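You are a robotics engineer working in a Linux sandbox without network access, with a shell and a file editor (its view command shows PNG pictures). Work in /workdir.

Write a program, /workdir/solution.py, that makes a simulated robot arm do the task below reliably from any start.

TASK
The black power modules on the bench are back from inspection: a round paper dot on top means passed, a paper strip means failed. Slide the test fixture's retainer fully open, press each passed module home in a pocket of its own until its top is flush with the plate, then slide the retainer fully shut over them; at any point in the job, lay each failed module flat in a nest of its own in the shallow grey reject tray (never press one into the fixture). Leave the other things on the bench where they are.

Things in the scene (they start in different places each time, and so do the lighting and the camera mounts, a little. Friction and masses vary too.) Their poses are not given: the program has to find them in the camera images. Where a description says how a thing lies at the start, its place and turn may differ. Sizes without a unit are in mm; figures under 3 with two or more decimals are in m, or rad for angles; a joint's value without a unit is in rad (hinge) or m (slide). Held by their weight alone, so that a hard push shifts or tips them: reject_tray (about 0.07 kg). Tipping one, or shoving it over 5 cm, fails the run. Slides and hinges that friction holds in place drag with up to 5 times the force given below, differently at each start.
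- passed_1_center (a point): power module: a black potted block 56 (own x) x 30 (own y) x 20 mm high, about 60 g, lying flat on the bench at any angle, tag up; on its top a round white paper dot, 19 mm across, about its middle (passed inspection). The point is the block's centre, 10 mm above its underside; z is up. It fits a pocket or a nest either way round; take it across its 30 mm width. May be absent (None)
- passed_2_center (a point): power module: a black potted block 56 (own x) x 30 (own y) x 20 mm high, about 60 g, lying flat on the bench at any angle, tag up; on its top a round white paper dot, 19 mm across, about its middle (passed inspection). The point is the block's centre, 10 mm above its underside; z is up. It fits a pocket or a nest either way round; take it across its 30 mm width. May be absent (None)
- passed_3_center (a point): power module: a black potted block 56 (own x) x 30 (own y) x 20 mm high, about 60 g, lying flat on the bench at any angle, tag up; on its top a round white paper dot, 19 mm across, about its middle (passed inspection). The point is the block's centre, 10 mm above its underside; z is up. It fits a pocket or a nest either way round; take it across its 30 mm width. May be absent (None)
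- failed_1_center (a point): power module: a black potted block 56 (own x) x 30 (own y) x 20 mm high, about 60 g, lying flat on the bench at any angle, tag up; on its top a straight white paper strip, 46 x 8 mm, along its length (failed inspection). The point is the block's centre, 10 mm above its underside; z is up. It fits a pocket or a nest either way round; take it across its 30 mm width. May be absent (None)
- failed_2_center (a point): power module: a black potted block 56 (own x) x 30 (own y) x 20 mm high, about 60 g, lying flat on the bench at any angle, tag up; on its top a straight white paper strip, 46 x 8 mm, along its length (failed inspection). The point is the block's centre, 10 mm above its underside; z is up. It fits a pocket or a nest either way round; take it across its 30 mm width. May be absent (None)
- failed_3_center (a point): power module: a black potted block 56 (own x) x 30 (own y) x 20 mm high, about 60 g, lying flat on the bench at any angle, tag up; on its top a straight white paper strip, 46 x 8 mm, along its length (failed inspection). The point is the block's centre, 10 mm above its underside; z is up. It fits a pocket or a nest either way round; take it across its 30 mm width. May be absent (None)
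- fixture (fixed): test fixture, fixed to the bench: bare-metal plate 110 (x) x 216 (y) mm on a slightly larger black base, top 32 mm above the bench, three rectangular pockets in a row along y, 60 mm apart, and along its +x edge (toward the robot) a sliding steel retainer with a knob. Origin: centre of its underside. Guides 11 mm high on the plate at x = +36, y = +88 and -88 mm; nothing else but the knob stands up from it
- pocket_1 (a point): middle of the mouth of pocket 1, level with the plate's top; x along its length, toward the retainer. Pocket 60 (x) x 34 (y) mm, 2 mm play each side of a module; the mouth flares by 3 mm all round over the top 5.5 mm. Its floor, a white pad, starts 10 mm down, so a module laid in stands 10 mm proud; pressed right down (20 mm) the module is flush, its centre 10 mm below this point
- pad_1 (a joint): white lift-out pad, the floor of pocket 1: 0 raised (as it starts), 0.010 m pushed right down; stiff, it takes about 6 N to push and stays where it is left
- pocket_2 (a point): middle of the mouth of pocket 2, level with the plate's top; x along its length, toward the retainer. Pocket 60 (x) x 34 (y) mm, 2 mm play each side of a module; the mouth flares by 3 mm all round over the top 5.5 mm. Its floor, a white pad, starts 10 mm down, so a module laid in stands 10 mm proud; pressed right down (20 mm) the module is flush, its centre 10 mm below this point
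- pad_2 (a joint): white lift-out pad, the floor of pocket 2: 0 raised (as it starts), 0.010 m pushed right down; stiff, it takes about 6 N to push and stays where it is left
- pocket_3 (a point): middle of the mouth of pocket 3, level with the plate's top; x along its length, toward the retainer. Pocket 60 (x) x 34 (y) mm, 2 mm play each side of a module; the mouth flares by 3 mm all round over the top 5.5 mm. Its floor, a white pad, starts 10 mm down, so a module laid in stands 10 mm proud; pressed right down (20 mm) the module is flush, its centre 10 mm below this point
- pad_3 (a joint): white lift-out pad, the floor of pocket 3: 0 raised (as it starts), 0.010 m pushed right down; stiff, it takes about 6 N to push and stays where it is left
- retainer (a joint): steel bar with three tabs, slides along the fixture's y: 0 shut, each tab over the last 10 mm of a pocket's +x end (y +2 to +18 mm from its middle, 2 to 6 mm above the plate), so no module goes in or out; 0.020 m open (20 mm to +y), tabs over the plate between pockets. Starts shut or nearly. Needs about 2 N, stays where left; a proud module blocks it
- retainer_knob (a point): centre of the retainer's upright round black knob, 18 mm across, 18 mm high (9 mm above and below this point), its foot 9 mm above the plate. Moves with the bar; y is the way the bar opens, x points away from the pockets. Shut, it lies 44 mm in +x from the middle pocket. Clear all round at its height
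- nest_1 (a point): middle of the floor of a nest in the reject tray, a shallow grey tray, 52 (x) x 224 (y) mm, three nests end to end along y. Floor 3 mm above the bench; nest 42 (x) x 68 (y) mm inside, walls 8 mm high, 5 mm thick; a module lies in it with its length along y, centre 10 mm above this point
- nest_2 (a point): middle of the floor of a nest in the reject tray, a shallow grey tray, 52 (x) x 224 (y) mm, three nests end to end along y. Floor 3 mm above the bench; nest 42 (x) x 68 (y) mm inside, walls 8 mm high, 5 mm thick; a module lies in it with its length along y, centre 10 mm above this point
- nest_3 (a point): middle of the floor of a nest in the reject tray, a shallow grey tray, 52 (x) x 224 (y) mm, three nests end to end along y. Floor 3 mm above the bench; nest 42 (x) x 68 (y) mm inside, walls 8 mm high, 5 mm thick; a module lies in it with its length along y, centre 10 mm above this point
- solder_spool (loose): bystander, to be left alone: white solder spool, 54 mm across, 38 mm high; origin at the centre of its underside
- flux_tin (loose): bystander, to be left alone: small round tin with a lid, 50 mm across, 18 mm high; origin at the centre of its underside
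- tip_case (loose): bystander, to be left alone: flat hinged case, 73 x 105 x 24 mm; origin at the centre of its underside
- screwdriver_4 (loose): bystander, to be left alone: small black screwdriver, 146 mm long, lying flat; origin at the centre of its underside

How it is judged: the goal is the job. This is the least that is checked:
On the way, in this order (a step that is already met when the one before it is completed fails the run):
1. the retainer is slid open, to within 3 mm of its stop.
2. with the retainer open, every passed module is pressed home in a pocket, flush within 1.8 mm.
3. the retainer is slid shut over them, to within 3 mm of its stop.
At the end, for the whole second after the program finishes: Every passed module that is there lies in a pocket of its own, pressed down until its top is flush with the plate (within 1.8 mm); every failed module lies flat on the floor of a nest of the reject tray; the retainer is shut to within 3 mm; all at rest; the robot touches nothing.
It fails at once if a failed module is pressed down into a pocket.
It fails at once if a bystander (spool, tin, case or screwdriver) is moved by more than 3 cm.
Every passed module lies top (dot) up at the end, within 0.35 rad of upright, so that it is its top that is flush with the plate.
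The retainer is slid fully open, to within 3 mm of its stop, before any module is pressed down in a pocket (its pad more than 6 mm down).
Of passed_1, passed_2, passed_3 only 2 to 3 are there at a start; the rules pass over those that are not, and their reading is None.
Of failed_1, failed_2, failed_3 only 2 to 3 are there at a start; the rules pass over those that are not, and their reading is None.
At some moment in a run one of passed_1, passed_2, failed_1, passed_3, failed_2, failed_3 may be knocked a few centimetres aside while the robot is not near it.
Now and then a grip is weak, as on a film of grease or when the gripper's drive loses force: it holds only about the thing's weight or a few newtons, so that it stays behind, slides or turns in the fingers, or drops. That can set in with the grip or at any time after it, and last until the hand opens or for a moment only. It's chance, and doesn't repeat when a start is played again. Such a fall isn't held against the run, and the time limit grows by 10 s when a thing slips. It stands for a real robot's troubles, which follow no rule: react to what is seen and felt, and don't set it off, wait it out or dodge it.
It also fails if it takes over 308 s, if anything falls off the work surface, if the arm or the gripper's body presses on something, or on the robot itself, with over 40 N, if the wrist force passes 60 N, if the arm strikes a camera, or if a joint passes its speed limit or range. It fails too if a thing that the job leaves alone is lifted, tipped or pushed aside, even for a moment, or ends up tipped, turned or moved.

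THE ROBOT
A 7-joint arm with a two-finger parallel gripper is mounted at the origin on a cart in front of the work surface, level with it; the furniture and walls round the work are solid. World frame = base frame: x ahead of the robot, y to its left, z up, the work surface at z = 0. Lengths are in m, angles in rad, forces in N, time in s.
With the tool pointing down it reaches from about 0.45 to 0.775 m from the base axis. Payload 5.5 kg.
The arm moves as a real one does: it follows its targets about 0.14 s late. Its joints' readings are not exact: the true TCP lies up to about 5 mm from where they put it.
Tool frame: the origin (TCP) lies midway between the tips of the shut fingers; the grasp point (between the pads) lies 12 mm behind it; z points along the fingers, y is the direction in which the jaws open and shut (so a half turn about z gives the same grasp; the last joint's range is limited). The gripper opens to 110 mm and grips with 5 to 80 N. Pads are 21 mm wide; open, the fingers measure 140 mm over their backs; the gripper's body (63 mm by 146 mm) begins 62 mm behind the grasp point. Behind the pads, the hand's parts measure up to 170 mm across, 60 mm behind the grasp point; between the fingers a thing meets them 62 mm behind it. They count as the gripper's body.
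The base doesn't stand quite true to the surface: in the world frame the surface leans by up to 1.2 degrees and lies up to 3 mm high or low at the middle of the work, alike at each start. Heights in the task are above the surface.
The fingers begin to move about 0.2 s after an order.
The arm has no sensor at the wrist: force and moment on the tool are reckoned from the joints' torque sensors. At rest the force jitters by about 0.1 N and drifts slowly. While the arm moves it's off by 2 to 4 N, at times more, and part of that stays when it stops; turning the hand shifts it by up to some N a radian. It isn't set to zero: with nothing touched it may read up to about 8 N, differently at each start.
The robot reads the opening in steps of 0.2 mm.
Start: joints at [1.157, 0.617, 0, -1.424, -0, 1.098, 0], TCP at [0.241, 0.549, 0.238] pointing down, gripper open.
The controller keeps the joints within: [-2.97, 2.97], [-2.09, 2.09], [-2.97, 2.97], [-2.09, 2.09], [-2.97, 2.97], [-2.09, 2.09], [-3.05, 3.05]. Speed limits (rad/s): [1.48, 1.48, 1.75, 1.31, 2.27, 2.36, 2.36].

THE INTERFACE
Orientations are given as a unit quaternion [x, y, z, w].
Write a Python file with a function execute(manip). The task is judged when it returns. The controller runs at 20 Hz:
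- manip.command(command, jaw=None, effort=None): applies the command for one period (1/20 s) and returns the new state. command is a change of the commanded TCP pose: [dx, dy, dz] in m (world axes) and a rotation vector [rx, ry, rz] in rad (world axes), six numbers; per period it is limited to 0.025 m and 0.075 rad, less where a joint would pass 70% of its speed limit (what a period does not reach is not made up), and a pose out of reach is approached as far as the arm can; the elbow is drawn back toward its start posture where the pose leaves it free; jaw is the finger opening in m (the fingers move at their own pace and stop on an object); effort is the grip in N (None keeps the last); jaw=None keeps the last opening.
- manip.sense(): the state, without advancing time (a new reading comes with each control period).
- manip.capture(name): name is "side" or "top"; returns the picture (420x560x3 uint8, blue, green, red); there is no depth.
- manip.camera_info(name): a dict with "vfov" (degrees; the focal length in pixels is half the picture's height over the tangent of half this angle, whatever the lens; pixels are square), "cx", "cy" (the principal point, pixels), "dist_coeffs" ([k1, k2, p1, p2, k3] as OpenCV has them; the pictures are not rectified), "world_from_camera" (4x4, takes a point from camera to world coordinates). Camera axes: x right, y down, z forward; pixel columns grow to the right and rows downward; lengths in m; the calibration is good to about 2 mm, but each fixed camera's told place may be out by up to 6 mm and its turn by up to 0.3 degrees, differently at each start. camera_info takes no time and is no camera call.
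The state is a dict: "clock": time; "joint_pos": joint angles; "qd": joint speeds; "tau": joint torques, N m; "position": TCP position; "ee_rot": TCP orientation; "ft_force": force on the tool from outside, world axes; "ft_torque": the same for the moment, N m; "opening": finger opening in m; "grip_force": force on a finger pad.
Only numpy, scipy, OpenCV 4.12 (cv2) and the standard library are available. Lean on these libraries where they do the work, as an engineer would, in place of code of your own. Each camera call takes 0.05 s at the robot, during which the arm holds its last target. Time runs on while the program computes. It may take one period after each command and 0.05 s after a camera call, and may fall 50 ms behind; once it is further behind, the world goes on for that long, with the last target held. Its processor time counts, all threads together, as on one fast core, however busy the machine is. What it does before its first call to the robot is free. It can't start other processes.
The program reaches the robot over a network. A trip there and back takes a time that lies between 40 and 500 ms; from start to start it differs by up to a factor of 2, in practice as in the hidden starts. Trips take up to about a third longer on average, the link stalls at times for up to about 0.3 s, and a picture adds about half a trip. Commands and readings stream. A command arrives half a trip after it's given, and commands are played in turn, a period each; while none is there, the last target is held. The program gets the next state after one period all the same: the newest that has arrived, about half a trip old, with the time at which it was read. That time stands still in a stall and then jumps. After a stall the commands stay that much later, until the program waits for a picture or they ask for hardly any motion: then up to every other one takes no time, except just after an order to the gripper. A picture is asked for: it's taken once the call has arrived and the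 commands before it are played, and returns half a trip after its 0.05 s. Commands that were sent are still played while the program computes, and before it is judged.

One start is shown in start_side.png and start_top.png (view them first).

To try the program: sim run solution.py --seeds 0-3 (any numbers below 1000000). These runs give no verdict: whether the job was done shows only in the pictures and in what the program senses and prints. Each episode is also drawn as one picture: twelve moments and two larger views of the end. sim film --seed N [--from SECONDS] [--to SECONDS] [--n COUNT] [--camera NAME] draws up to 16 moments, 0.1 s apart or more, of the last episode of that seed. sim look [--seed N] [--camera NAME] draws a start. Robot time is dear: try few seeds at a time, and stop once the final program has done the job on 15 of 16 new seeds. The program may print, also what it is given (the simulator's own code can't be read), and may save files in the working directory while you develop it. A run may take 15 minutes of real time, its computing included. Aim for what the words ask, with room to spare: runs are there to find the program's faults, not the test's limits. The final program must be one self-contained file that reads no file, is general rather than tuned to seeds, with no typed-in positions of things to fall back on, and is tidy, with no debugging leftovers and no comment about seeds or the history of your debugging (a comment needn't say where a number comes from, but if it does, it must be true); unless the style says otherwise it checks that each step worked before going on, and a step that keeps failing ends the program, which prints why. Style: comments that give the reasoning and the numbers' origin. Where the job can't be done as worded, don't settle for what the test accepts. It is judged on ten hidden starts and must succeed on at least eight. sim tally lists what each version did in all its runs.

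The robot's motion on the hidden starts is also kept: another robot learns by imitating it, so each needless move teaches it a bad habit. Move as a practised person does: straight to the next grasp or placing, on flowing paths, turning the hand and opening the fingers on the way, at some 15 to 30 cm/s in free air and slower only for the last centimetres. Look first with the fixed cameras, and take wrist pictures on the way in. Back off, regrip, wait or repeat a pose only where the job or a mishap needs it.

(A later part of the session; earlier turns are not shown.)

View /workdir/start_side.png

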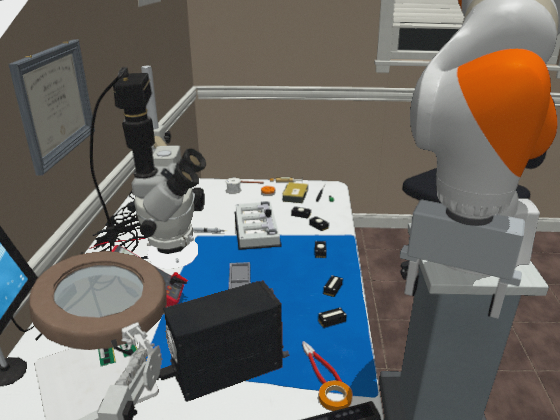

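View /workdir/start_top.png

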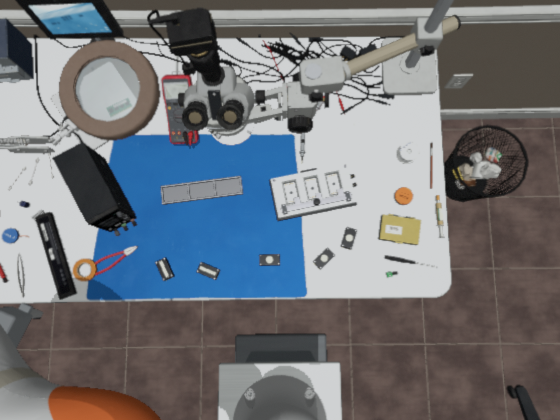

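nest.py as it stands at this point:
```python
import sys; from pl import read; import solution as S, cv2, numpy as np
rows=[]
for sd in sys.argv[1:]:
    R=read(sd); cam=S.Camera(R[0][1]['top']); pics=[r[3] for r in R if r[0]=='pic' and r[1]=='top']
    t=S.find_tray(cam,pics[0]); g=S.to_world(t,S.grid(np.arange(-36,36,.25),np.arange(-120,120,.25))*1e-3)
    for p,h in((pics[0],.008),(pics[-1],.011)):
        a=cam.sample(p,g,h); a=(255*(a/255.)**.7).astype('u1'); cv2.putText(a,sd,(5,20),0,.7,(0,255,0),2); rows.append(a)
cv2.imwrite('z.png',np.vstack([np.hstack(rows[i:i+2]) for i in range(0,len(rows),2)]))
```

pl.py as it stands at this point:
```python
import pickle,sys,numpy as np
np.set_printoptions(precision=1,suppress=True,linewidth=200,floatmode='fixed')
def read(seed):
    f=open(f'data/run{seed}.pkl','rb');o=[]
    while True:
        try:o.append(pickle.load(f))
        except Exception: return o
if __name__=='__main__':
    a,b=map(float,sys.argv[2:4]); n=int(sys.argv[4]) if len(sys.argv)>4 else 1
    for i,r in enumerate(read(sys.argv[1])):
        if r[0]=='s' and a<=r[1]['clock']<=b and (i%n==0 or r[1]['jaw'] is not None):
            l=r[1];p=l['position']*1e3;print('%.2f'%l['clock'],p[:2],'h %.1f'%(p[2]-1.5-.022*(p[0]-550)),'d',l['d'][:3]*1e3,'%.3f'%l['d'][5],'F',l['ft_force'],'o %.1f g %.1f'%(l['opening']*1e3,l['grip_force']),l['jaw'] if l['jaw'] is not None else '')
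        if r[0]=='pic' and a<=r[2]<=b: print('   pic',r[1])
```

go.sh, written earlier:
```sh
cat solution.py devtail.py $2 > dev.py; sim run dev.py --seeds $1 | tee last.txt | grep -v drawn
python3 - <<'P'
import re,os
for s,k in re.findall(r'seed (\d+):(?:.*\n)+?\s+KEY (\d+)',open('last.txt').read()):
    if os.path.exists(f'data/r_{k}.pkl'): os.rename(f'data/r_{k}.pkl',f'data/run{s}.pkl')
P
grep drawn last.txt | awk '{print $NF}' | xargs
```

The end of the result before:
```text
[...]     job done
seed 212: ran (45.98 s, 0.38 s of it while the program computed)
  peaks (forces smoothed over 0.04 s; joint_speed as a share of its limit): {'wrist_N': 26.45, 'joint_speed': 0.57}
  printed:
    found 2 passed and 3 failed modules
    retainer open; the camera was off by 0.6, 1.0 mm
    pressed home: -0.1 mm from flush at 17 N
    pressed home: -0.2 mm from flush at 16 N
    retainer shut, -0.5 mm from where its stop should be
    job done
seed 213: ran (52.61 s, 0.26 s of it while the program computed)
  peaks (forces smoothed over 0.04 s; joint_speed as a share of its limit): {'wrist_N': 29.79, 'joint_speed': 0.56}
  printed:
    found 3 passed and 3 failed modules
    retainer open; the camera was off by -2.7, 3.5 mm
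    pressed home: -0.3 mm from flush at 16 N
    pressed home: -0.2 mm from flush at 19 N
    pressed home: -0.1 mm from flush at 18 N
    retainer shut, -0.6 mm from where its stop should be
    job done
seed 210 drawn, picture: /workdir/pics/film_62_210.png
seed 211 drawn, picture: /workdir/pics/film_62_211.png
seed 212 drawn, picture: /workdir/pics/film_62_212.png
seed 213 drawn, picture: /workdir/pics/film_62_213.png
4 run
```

```bash
cd /workdir && cat > ends.py <<'P'
import sys,glob,cv2,numpy as np,os
rows=[]
for s in sys.argv[1:]:
    f=max(glob.glob(f'pics/film_*_{s}.png'),key=os.path.getmtime); im=cv2.imread(f)
    a=cv2.resize(im[795:1005,70:470],None,fx=2.4,fy=2.4,interpolation=cv2.INTER_CUBIC)
    b=cv2.resize(im[855:1023,800:960],None,fx=3,fy=3,interpolation=cv2.INTER_CUBIC)
    c=np.hstack([a,b]); cv2.putText(c,s,(5,25),0,.9,(0,255,0),2); rows.append(c)
cv2.imwrite('z.png',np.vstack(rows))
P
python3 ends.py 210 211 212 213
```

View /workdir/z.png

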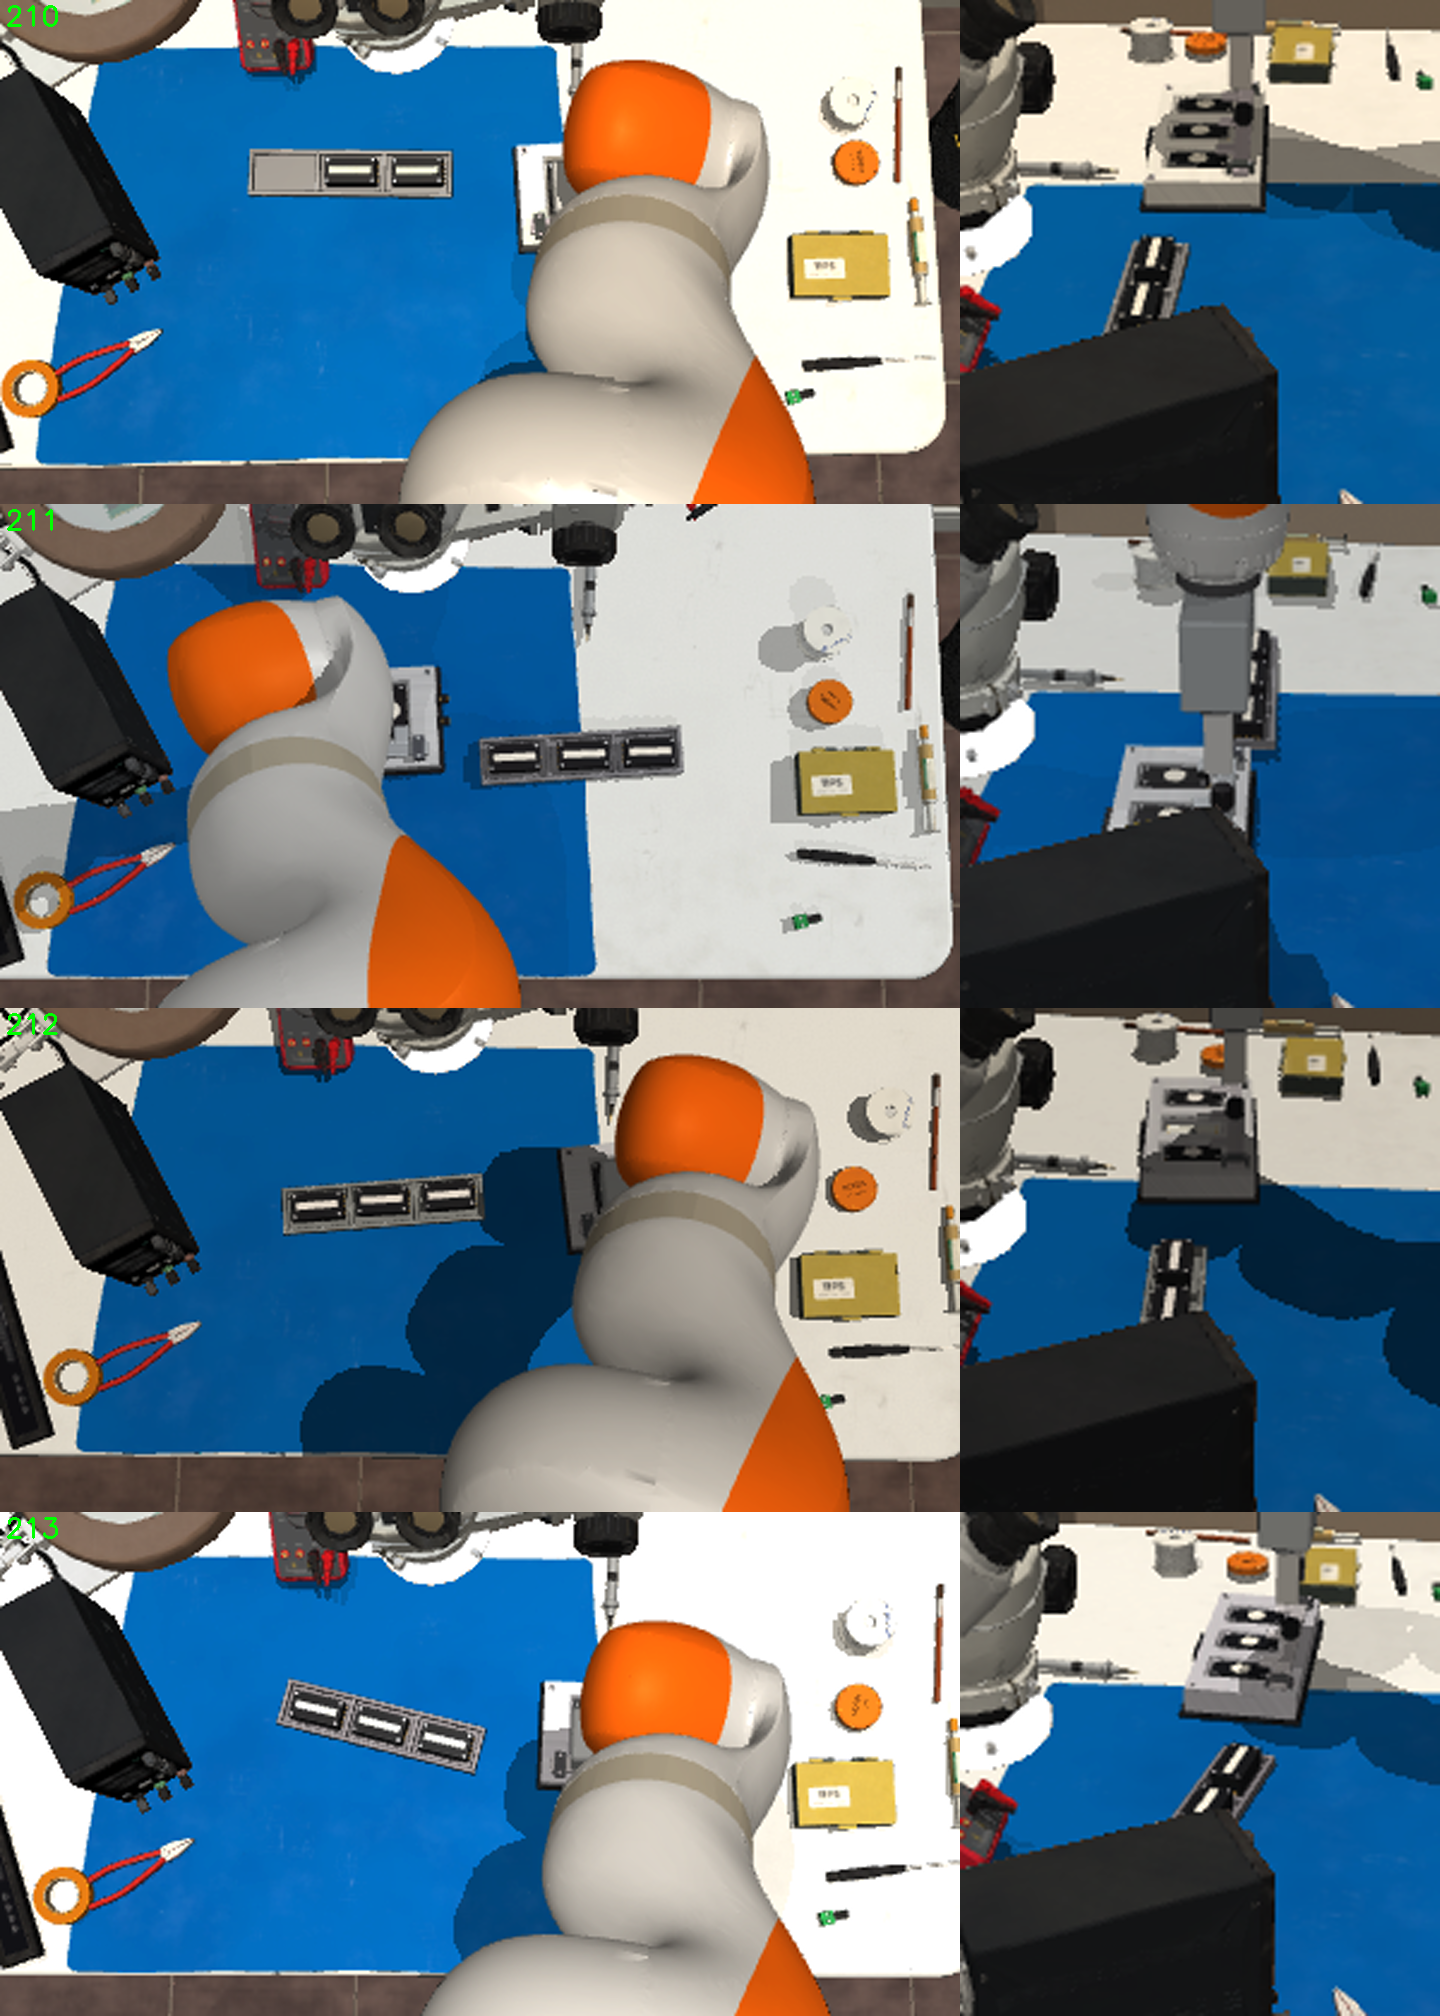

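```bash
cd /workdir && sim run solution.py --seeds 214-217 | grep -v drawn; python3 ends.py 214 215 216 217
```

View /workdir/z.png

```text
seed 214: ran (44.03 s, 0.24 s of it while the program computed)
  peaks (forces smoothed over 0.04 s; joint_speed as a share of its limit): {'wrist_N': 29.51, 'joint_speed': 0.55}
  printed:
    found 2 passed and 3 failed modules
    retainer open; the camera was off by -3.1, -2.6 mm
    the module stayed behind: taking it again
    pressed home: -0.1 mm from flush at 20 N
    a module lies 7 mm from where it was expected
    the module stayed behind: taking it again
    pressed home: -0.2 mm from flush at 21 N
    retainer shut, -0.7 mm from where its stop should be
    job done
seed 215: ran (57.72 s, 0.29 s of it while the program computed)
  peaks (forces smoothed over 0.04 s; joint_speed as a share of its limit): {'wrist_N': 28.63, 'joint_speed': 0.56}
  printed:
    found 3 passed and 3 failed modules
    retainer open; the camera was off by -1.8, 3.4 mm
    pressed home: -0.6 mm from flush at 18 N
    the reject touched down too soon: it will be laid again
    pressed home: -0.7 mm from flush at 16 N
    pressed home: -0.3 mm from flush at 18 N
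    retainer shut, -0.7 mm from where its stop should be
    job done
seed 216: ran (49.36 s, 0.32 s of it while the program computed)
  peaks (forces smoothed over 0.04 s; joint_speed as a share of its limit): {'wrist_N': 28.08, 'joint_speed': 0.56}
  printed:
    found 3 passed and 2 failed modules
    retainer open; the camera was off by -1.9, 5.9 mm
    pressed home: -0.0 mm from flush at 13 N
    a module lies 12 mm from where it was expected
    pressed home: -0.2 mm from flush at 19 N
    pressed home: 0.1 mm from flush at 18 N
    retainer shut, -0.6 mm from where its stop should be
    job done
seed 217: ran (48.55 s, 0.27 s of it while the program computed)
  peaks (forces smoothed over 0.04 s; joint_speed as a share of its limit): {'wrist_N': 25.17, 'joint_speed': 0.57}
  printed:
    found 3 passed and 2 failed modules
    retainer open; the camera was off by 0.6, 9.4 mm
    pressed home: 0.2 mm from flush at 16 N
    pressed home: -0.3 mm from flush at 18 N
    pressed home: -0.1 mm from flush at 16 N
    retainer shut, -0.7 mm from where its stop should be
    job done
4 run
```

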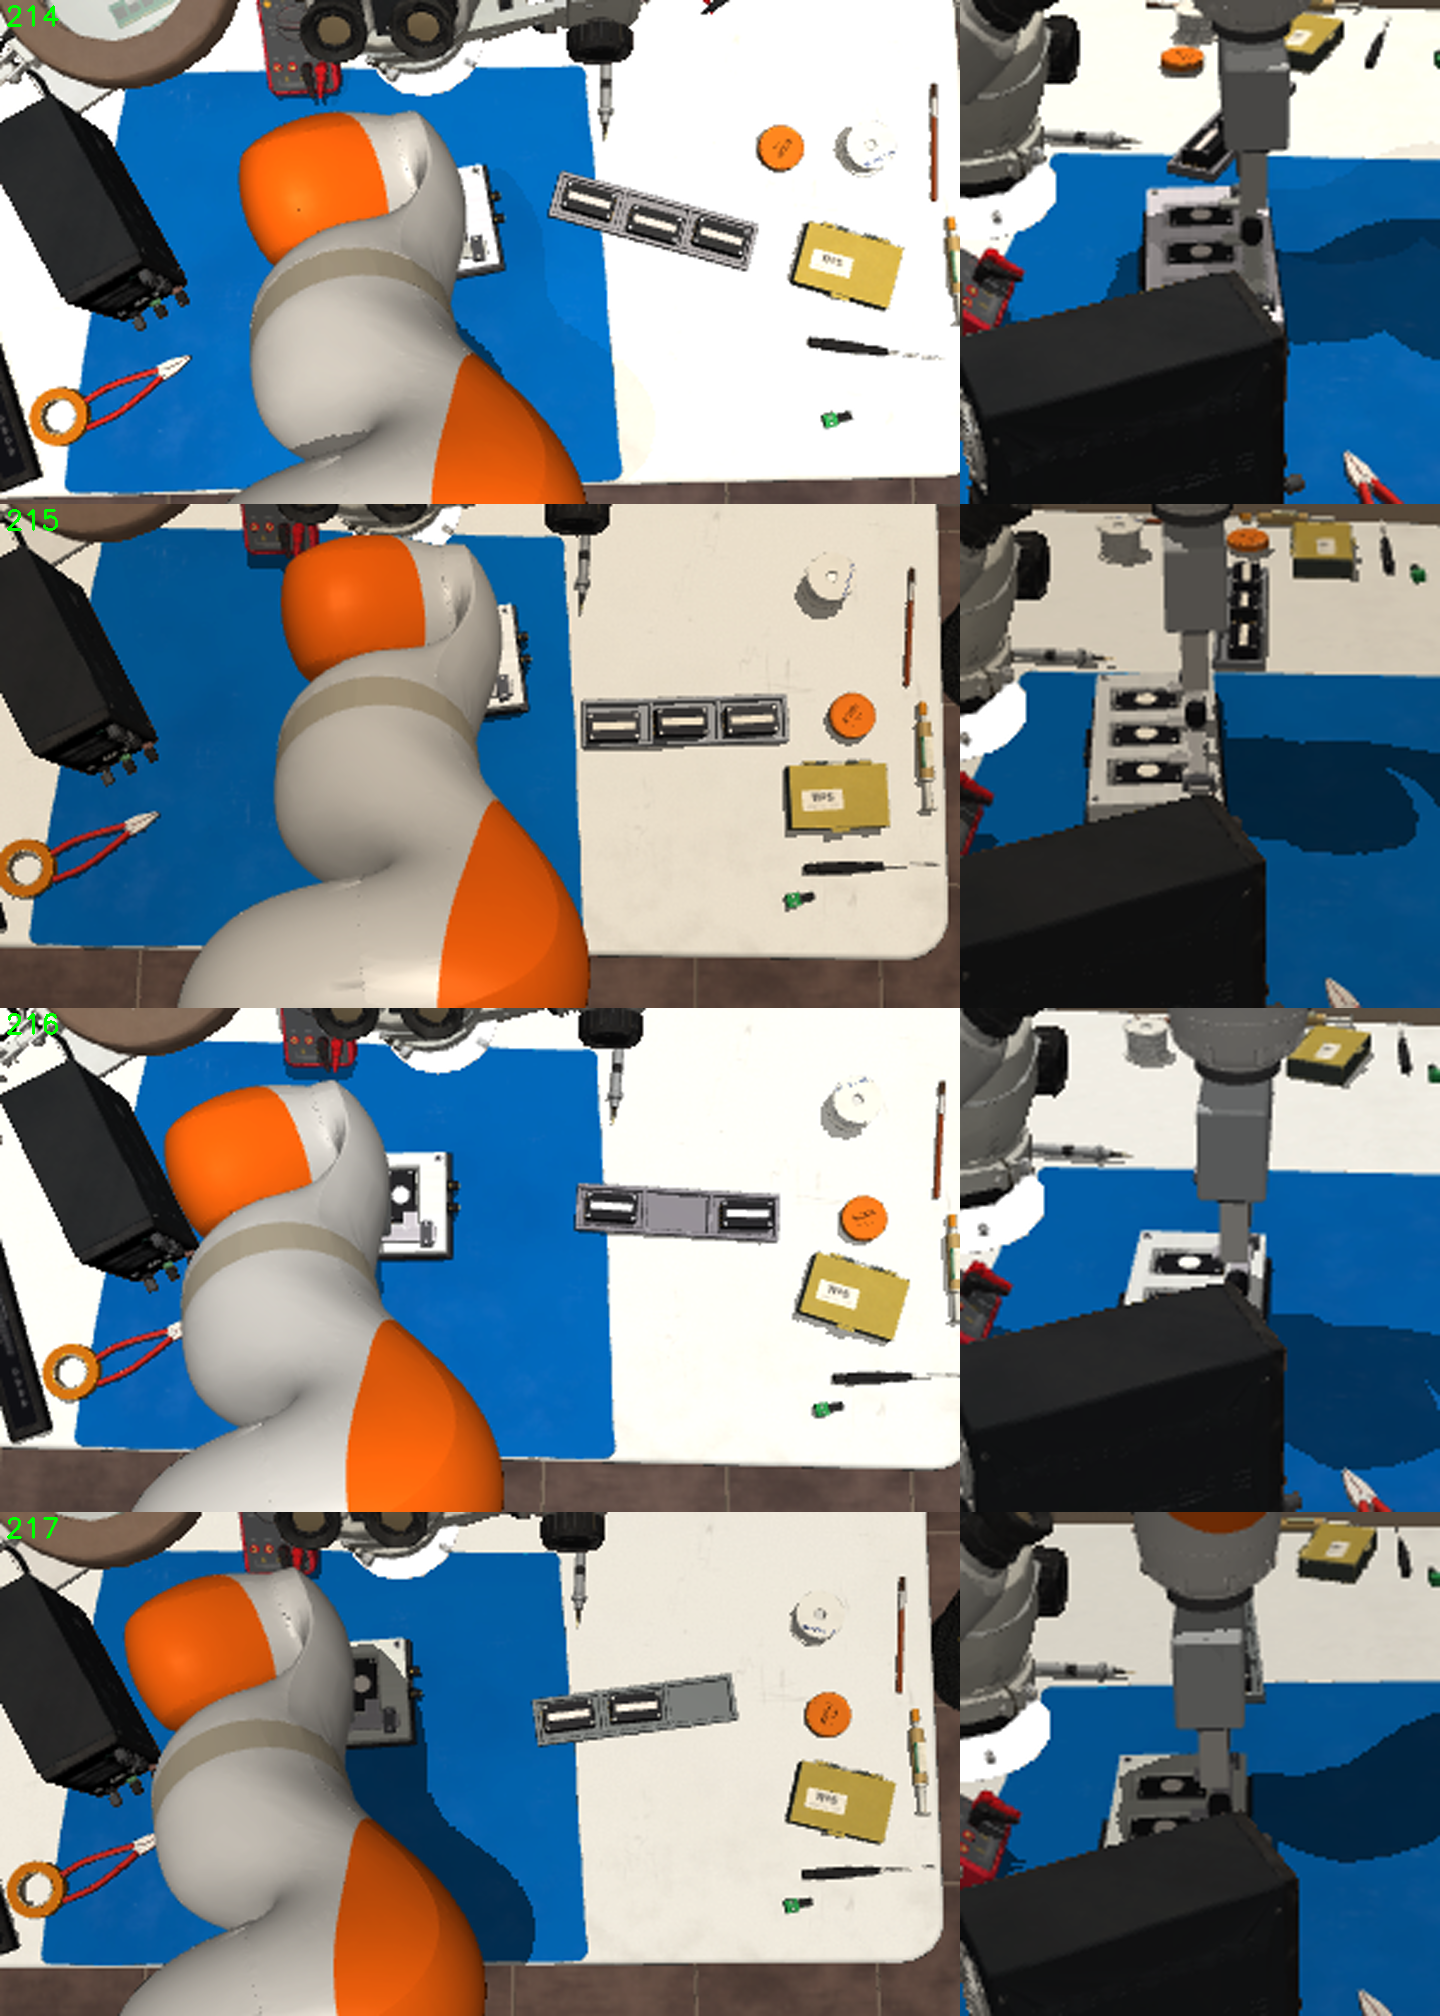

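```bash
cd /workdir && sim film --seed 215 --from 20 --to 57.7 --n 16 --camera top; python3 - <<'P'
import cv2,glob,numpy as np
im=cv2.imread(sorted(glob.glob('pics/film_6*_215.png'))[0])
a=cv2.resize(im[865:910,305:405],None,fx=10,fy=10,interpolation=cv2.INTER_CUBIC)
b=cv2.resize(im[870:915,870:915],None,fx=10,fy=10,interpolation=cv2.INTER_CUBIC)
cv2.imwrite('z.png',np.hstack([a,b]))
P
```

View /workdir/z.png

```text
picture: /workdir/pics/part_6_215.png
```

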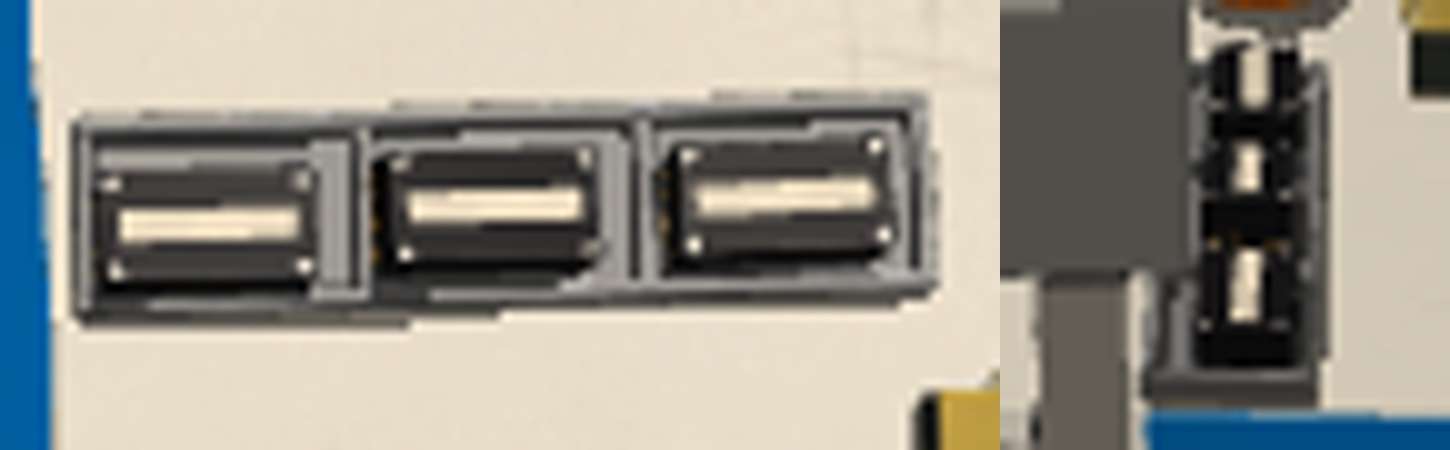

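View /workdir/pics/part_6_215.png

```bash
cd /workdir && bash go.sh 215
```

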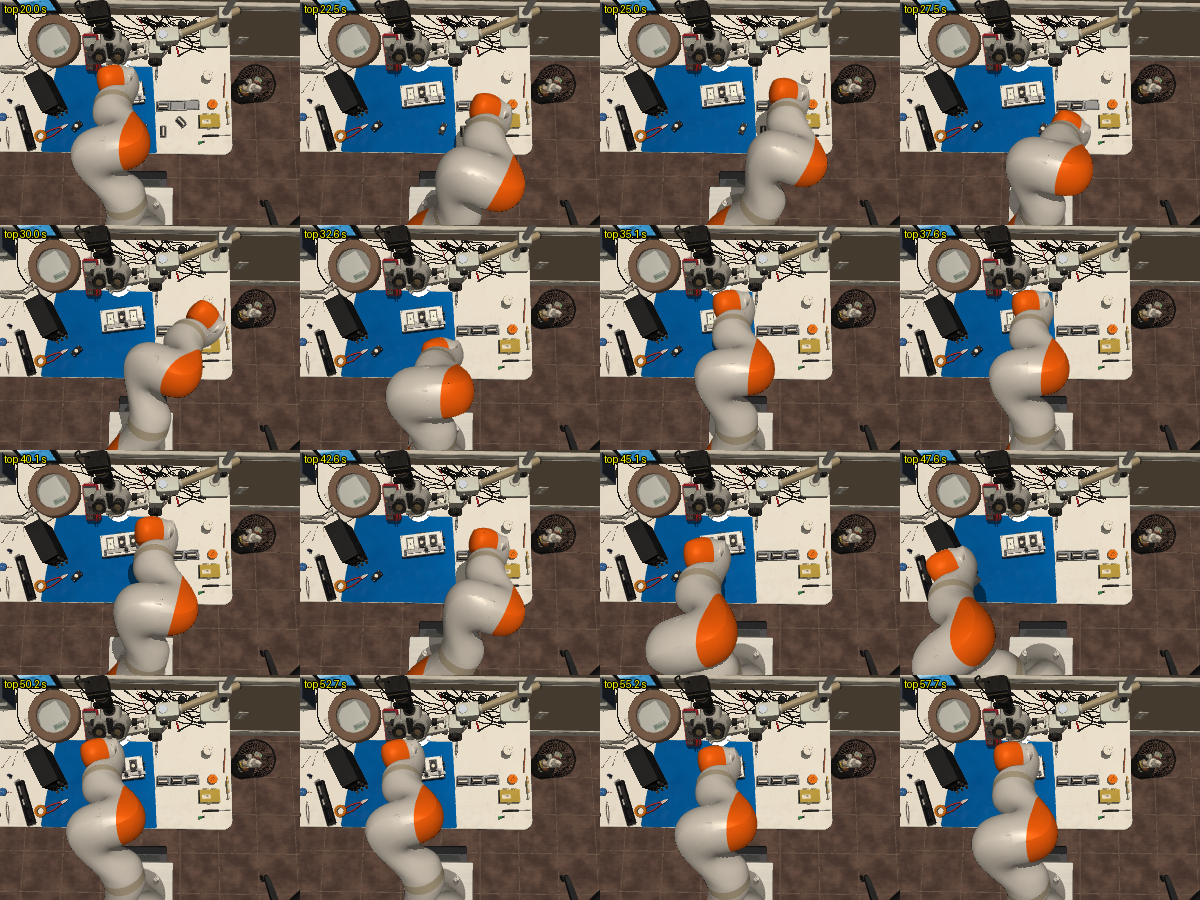

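```text
seed 215: ran (57.72 s, 0.37 s of it while the program computed)
  peaks (forces smoothed over 0.04 s; joint_speed as a share of its limit): {'wrist_N': 28.62, 'joint_speed': 0.57}
  printed:
    KEY 323607
    0.0 found 3 passed and 3 failed modules
    7.4 retainer open; the camera was off by -1.8, 3.3 mm
    7.9   -> F pick [0.474 0.068 0.008 4.061 0.    0.   ] place [ 0.564 -0.108  0.014  4.76   0.     0.   ] open 46
    11.5      unsure [array([ 0.432, -0.108])]
    11.5   -> P pick [ 0.451  0.16   0.008  4.652 -0.005 -0.08 ] place [ 0.63   0.106  0.034  3.282 -0.079 -0.011] open 46
    20.4 pressed home: -0.6 mm from flush at 16 N
    20.4      upd F loose [ 0.1 -0. ] 0.0 deg
    20.4      upd F placed [0.8 3.5] -0.6 deg
    20.4   -> F pick [ 0.483 -0.202  0.008  3.863  0.     0.   ] place [ 0.567 -0.181  0.014  4.76   0.     0.   ] open 46
    25.1 the reject touched down too soon: it will be laid again
    25.1   -> F pick [ 0.433 -0.109  0.008  3.134  0.     0.   ] place [ 0.571 -0.254  0.014  1.618  0.     0.   ] open 46
    30.1   -> P pick [ 0.446 -0.003  0.008  2.735 -0.07   0.032] place [ 0.638  0.047  0.034  3.282 -0.081 -0.011] open 46
    38.6 pressed home: -0.7 mm from flush at 18 N
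    38.6      upd F placed [-2.   1.1] 0.6 deg
    38.6      upd F placed [-0.9  1.1] -1.5 deg
    38.6   -> F pick [ 0.566 -0.182  0.012  4.733  0.     0.   ] place [ 0.567 -0.181  0.014  4.76   0.     0.   ] open 46
    42.8   -> P pick [0.456 0.336 0.008 2.339 0.    0.   ] place [ 0.621  0.166  0.034  3.282 -0.022  0.   ] open 46
    52.5 pressed home: -0.3 mm from flush at 18 N
    52.5      upd F placed [0.3 1.4] -0.7 deg
    55.7 retainer shut, -0.6 mm from where its stop should be
    56.2 job done
1 run
/workdir/pics/film_67_215.png
```

```bash
cd /workdir && python3 nest.py 215 201; python3 pl.py 215 42.0 42.8 1; cat tv2.py; ls data looks | head -100 | xargs
```

View /workdir/z.png

```text
42.02 [ 566.5 -182.0] h 42.4 d [ 0.0  0.0 -6.2] 0.000 F [-3.7 -0.8  2.2] o 30.0 g 15.0 
42.08 [ 567.4 -181.8] h 46.8 d [ 0.0  0.0 -4.9] 0.000 F [-1.6 -2.5  6.6] o 30.0 g 15.0 
42.12 [ 567.8 -181.5] h 45.3 d [ 0.0  0.0 -3.6] 0.000 F [-1.1 -2.1  3.1] o 30.0 g 15.0 
42.17 [ 567.7 -181.3] h 40.7 d [ 0.0  0.0 -2.3] 0.000 F [-1.8 -1.4  0.8] o 30.0 g 15.0 
42.23 [ 567.5 -181.2] h 35.3 d [ 0.0  0.0 -1.9] 0.000 F [-1.8 -1.0 -1.4] o 30.0 g 15.0 
42.27 [ 567.4 -181.1] h 30.3 d [ 0.0  0.0 -1.9] 0.000 F [-1.1 -1.8 -2.4] o 30.0 g 15.0 
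42.33 [ 567.3 -181.1] h 26.2 d [ 0.0  0.0 -1.9] 0.000 F [-1.7 -1.1 -1.7] o 30.0 g 15.0 
42.38 [ 567.3 -181.1] h 23.1 d [ 0.0  0.0 -1.3] 0.000 F [-0.6  0.1 -0.7] o 30.0 g 15.0 
42.42 [ 567.3 -181.1] h 20.7 d [ 0.0  0.0 -0.6] 0.000 F [-0.6 -0.5 -0.3] o 30.0 g 15.0 
42.48 [ 567.3 -181.1] h 18.5 d [0.0 0.0 0.0] 0.000 F [-0.8  0.3  0.5] o 30.0 g 15.0 0.046
42.52 [ 567.3 -181.1] h 16.7 d [0.0 0.0 0.0] 0.000 F [-0.7  0.5 -0.8] o 30.0 g 15.0 
42.58 [ 567.3 -181.1] h 15.2 d [0.0 0.0 0.0] 0.000 F [-0.8 -0.6 -0.2] o 30.0 g 15.0 
42.62 [ 567.3 -181.1] h 14.3 d [0.0 0.0 0.0] 0.000 F [-0.6 -0.8  0.0] o 30.0 g 15.0 
42.67 [ 567.3 -181.1] h 13.8 d [0.0 0.0 0.0] 0.000 F [-0.6 -0.9  0.6] o 30.0 g 15.0 
42.73 [ 567.3 -181.1] h 13.6 d [0.0 0.0 0.0] 0.000 F [-0.6 -0.9  1.0] o 30.4 g 0.0 
42.77 [ 567.3 -181.1] h 13.5 d [0.0 0.0 0.0] 0.000 F [-0.5 -0.8  1.0] o 39.2 g 0.0 
from util import *; import solution as S,glob,re; from pl import read
np.set_printoptions(precision=1,suppress=True,linewidth=200)
from scipy.spatial.transform import Rotation as Ro
for f in sorted(glob.glob('data/run*.pkl')):
    sd=re.findall(r'\d+',f)[0]; R=read(sd); cam=S.Camera(R[0][1]['top']); tray=None; st=None; out=[]
    for r in R:
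        if r[0]=='s': st=r[1]
        if r[0]=='pic' and r[1]=='top':
            if tray is None: tray=S.find_tray(cam,r[3]); continue
            a=S.Arm.__new__(S.Arm); a.state=st; a.position=st['position']; a.rotation=Ro.from_quat(st['ee_rot'])
            if any(a.hides(cam,xy) for xy in S.to_world(tray,1.2*S.NESTS)): continue
            W=np.array([22,14,8,8])*1e-3; t2=S.fit_tray(cam,r[3],tray,W); rs=np.random.RandomState(0); ts=[S.fit_tray(cam,r[3],tray+rs.uniform(-1,1,3)*[.01,.015,.08],W) for _ in range(6)]
            out.append('%.0f:%s %s'%(r[2],[None if t is None or t2 is None else round(float(S.distance(t,t2)*1e3),1) for t in ts],None if t2 is None else (t2-tray)*1e3))
    print(sd,*out,sep='\n   ')
data: e1_319253.pkl e1_333479.pkl e1_333625.pkl e1_334589.pkl reg.pk run0.pkl run1.pkl run10.pkl run11.pkl run12.pkl run13.pkl run14.pkl run15.pkl run16.pkl run17.pkl run2.pkl run20.pkl run200.pkl run201.pkl run204.pkl run205.pkl run206.pkl run21.pkl run215.pkl run22.pkl run23.pkl run3.pkl run4.pkl run5.pkl run6.pkl run7.pkl run8.pkl run9.pkl s0.pkl s1.pkl s10.pkl s11.pkl s2.pkl s3.pkl s4.pkl s5.pkl s6.pkl s7.pkl s8.pkl s9.pkl looks: 100.png 101.png 102.png 103.png 104.png 105.png 106.png 107.png 108.png 109.png 110.png 111.png 112.png 113.png 114.png 115.png 116.png 117.png 118.png 119.png 120.png 121.png 122.png 123.png 124.png 125.png 126.png 127.png 128.png 129.png 130.png 131.png 132.png 133.png 134.png 135.png 136.png 137.png 138.png 139.png 140.png 141.png 142.png 143.png 144.png 145.png 146.png 147.png
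```

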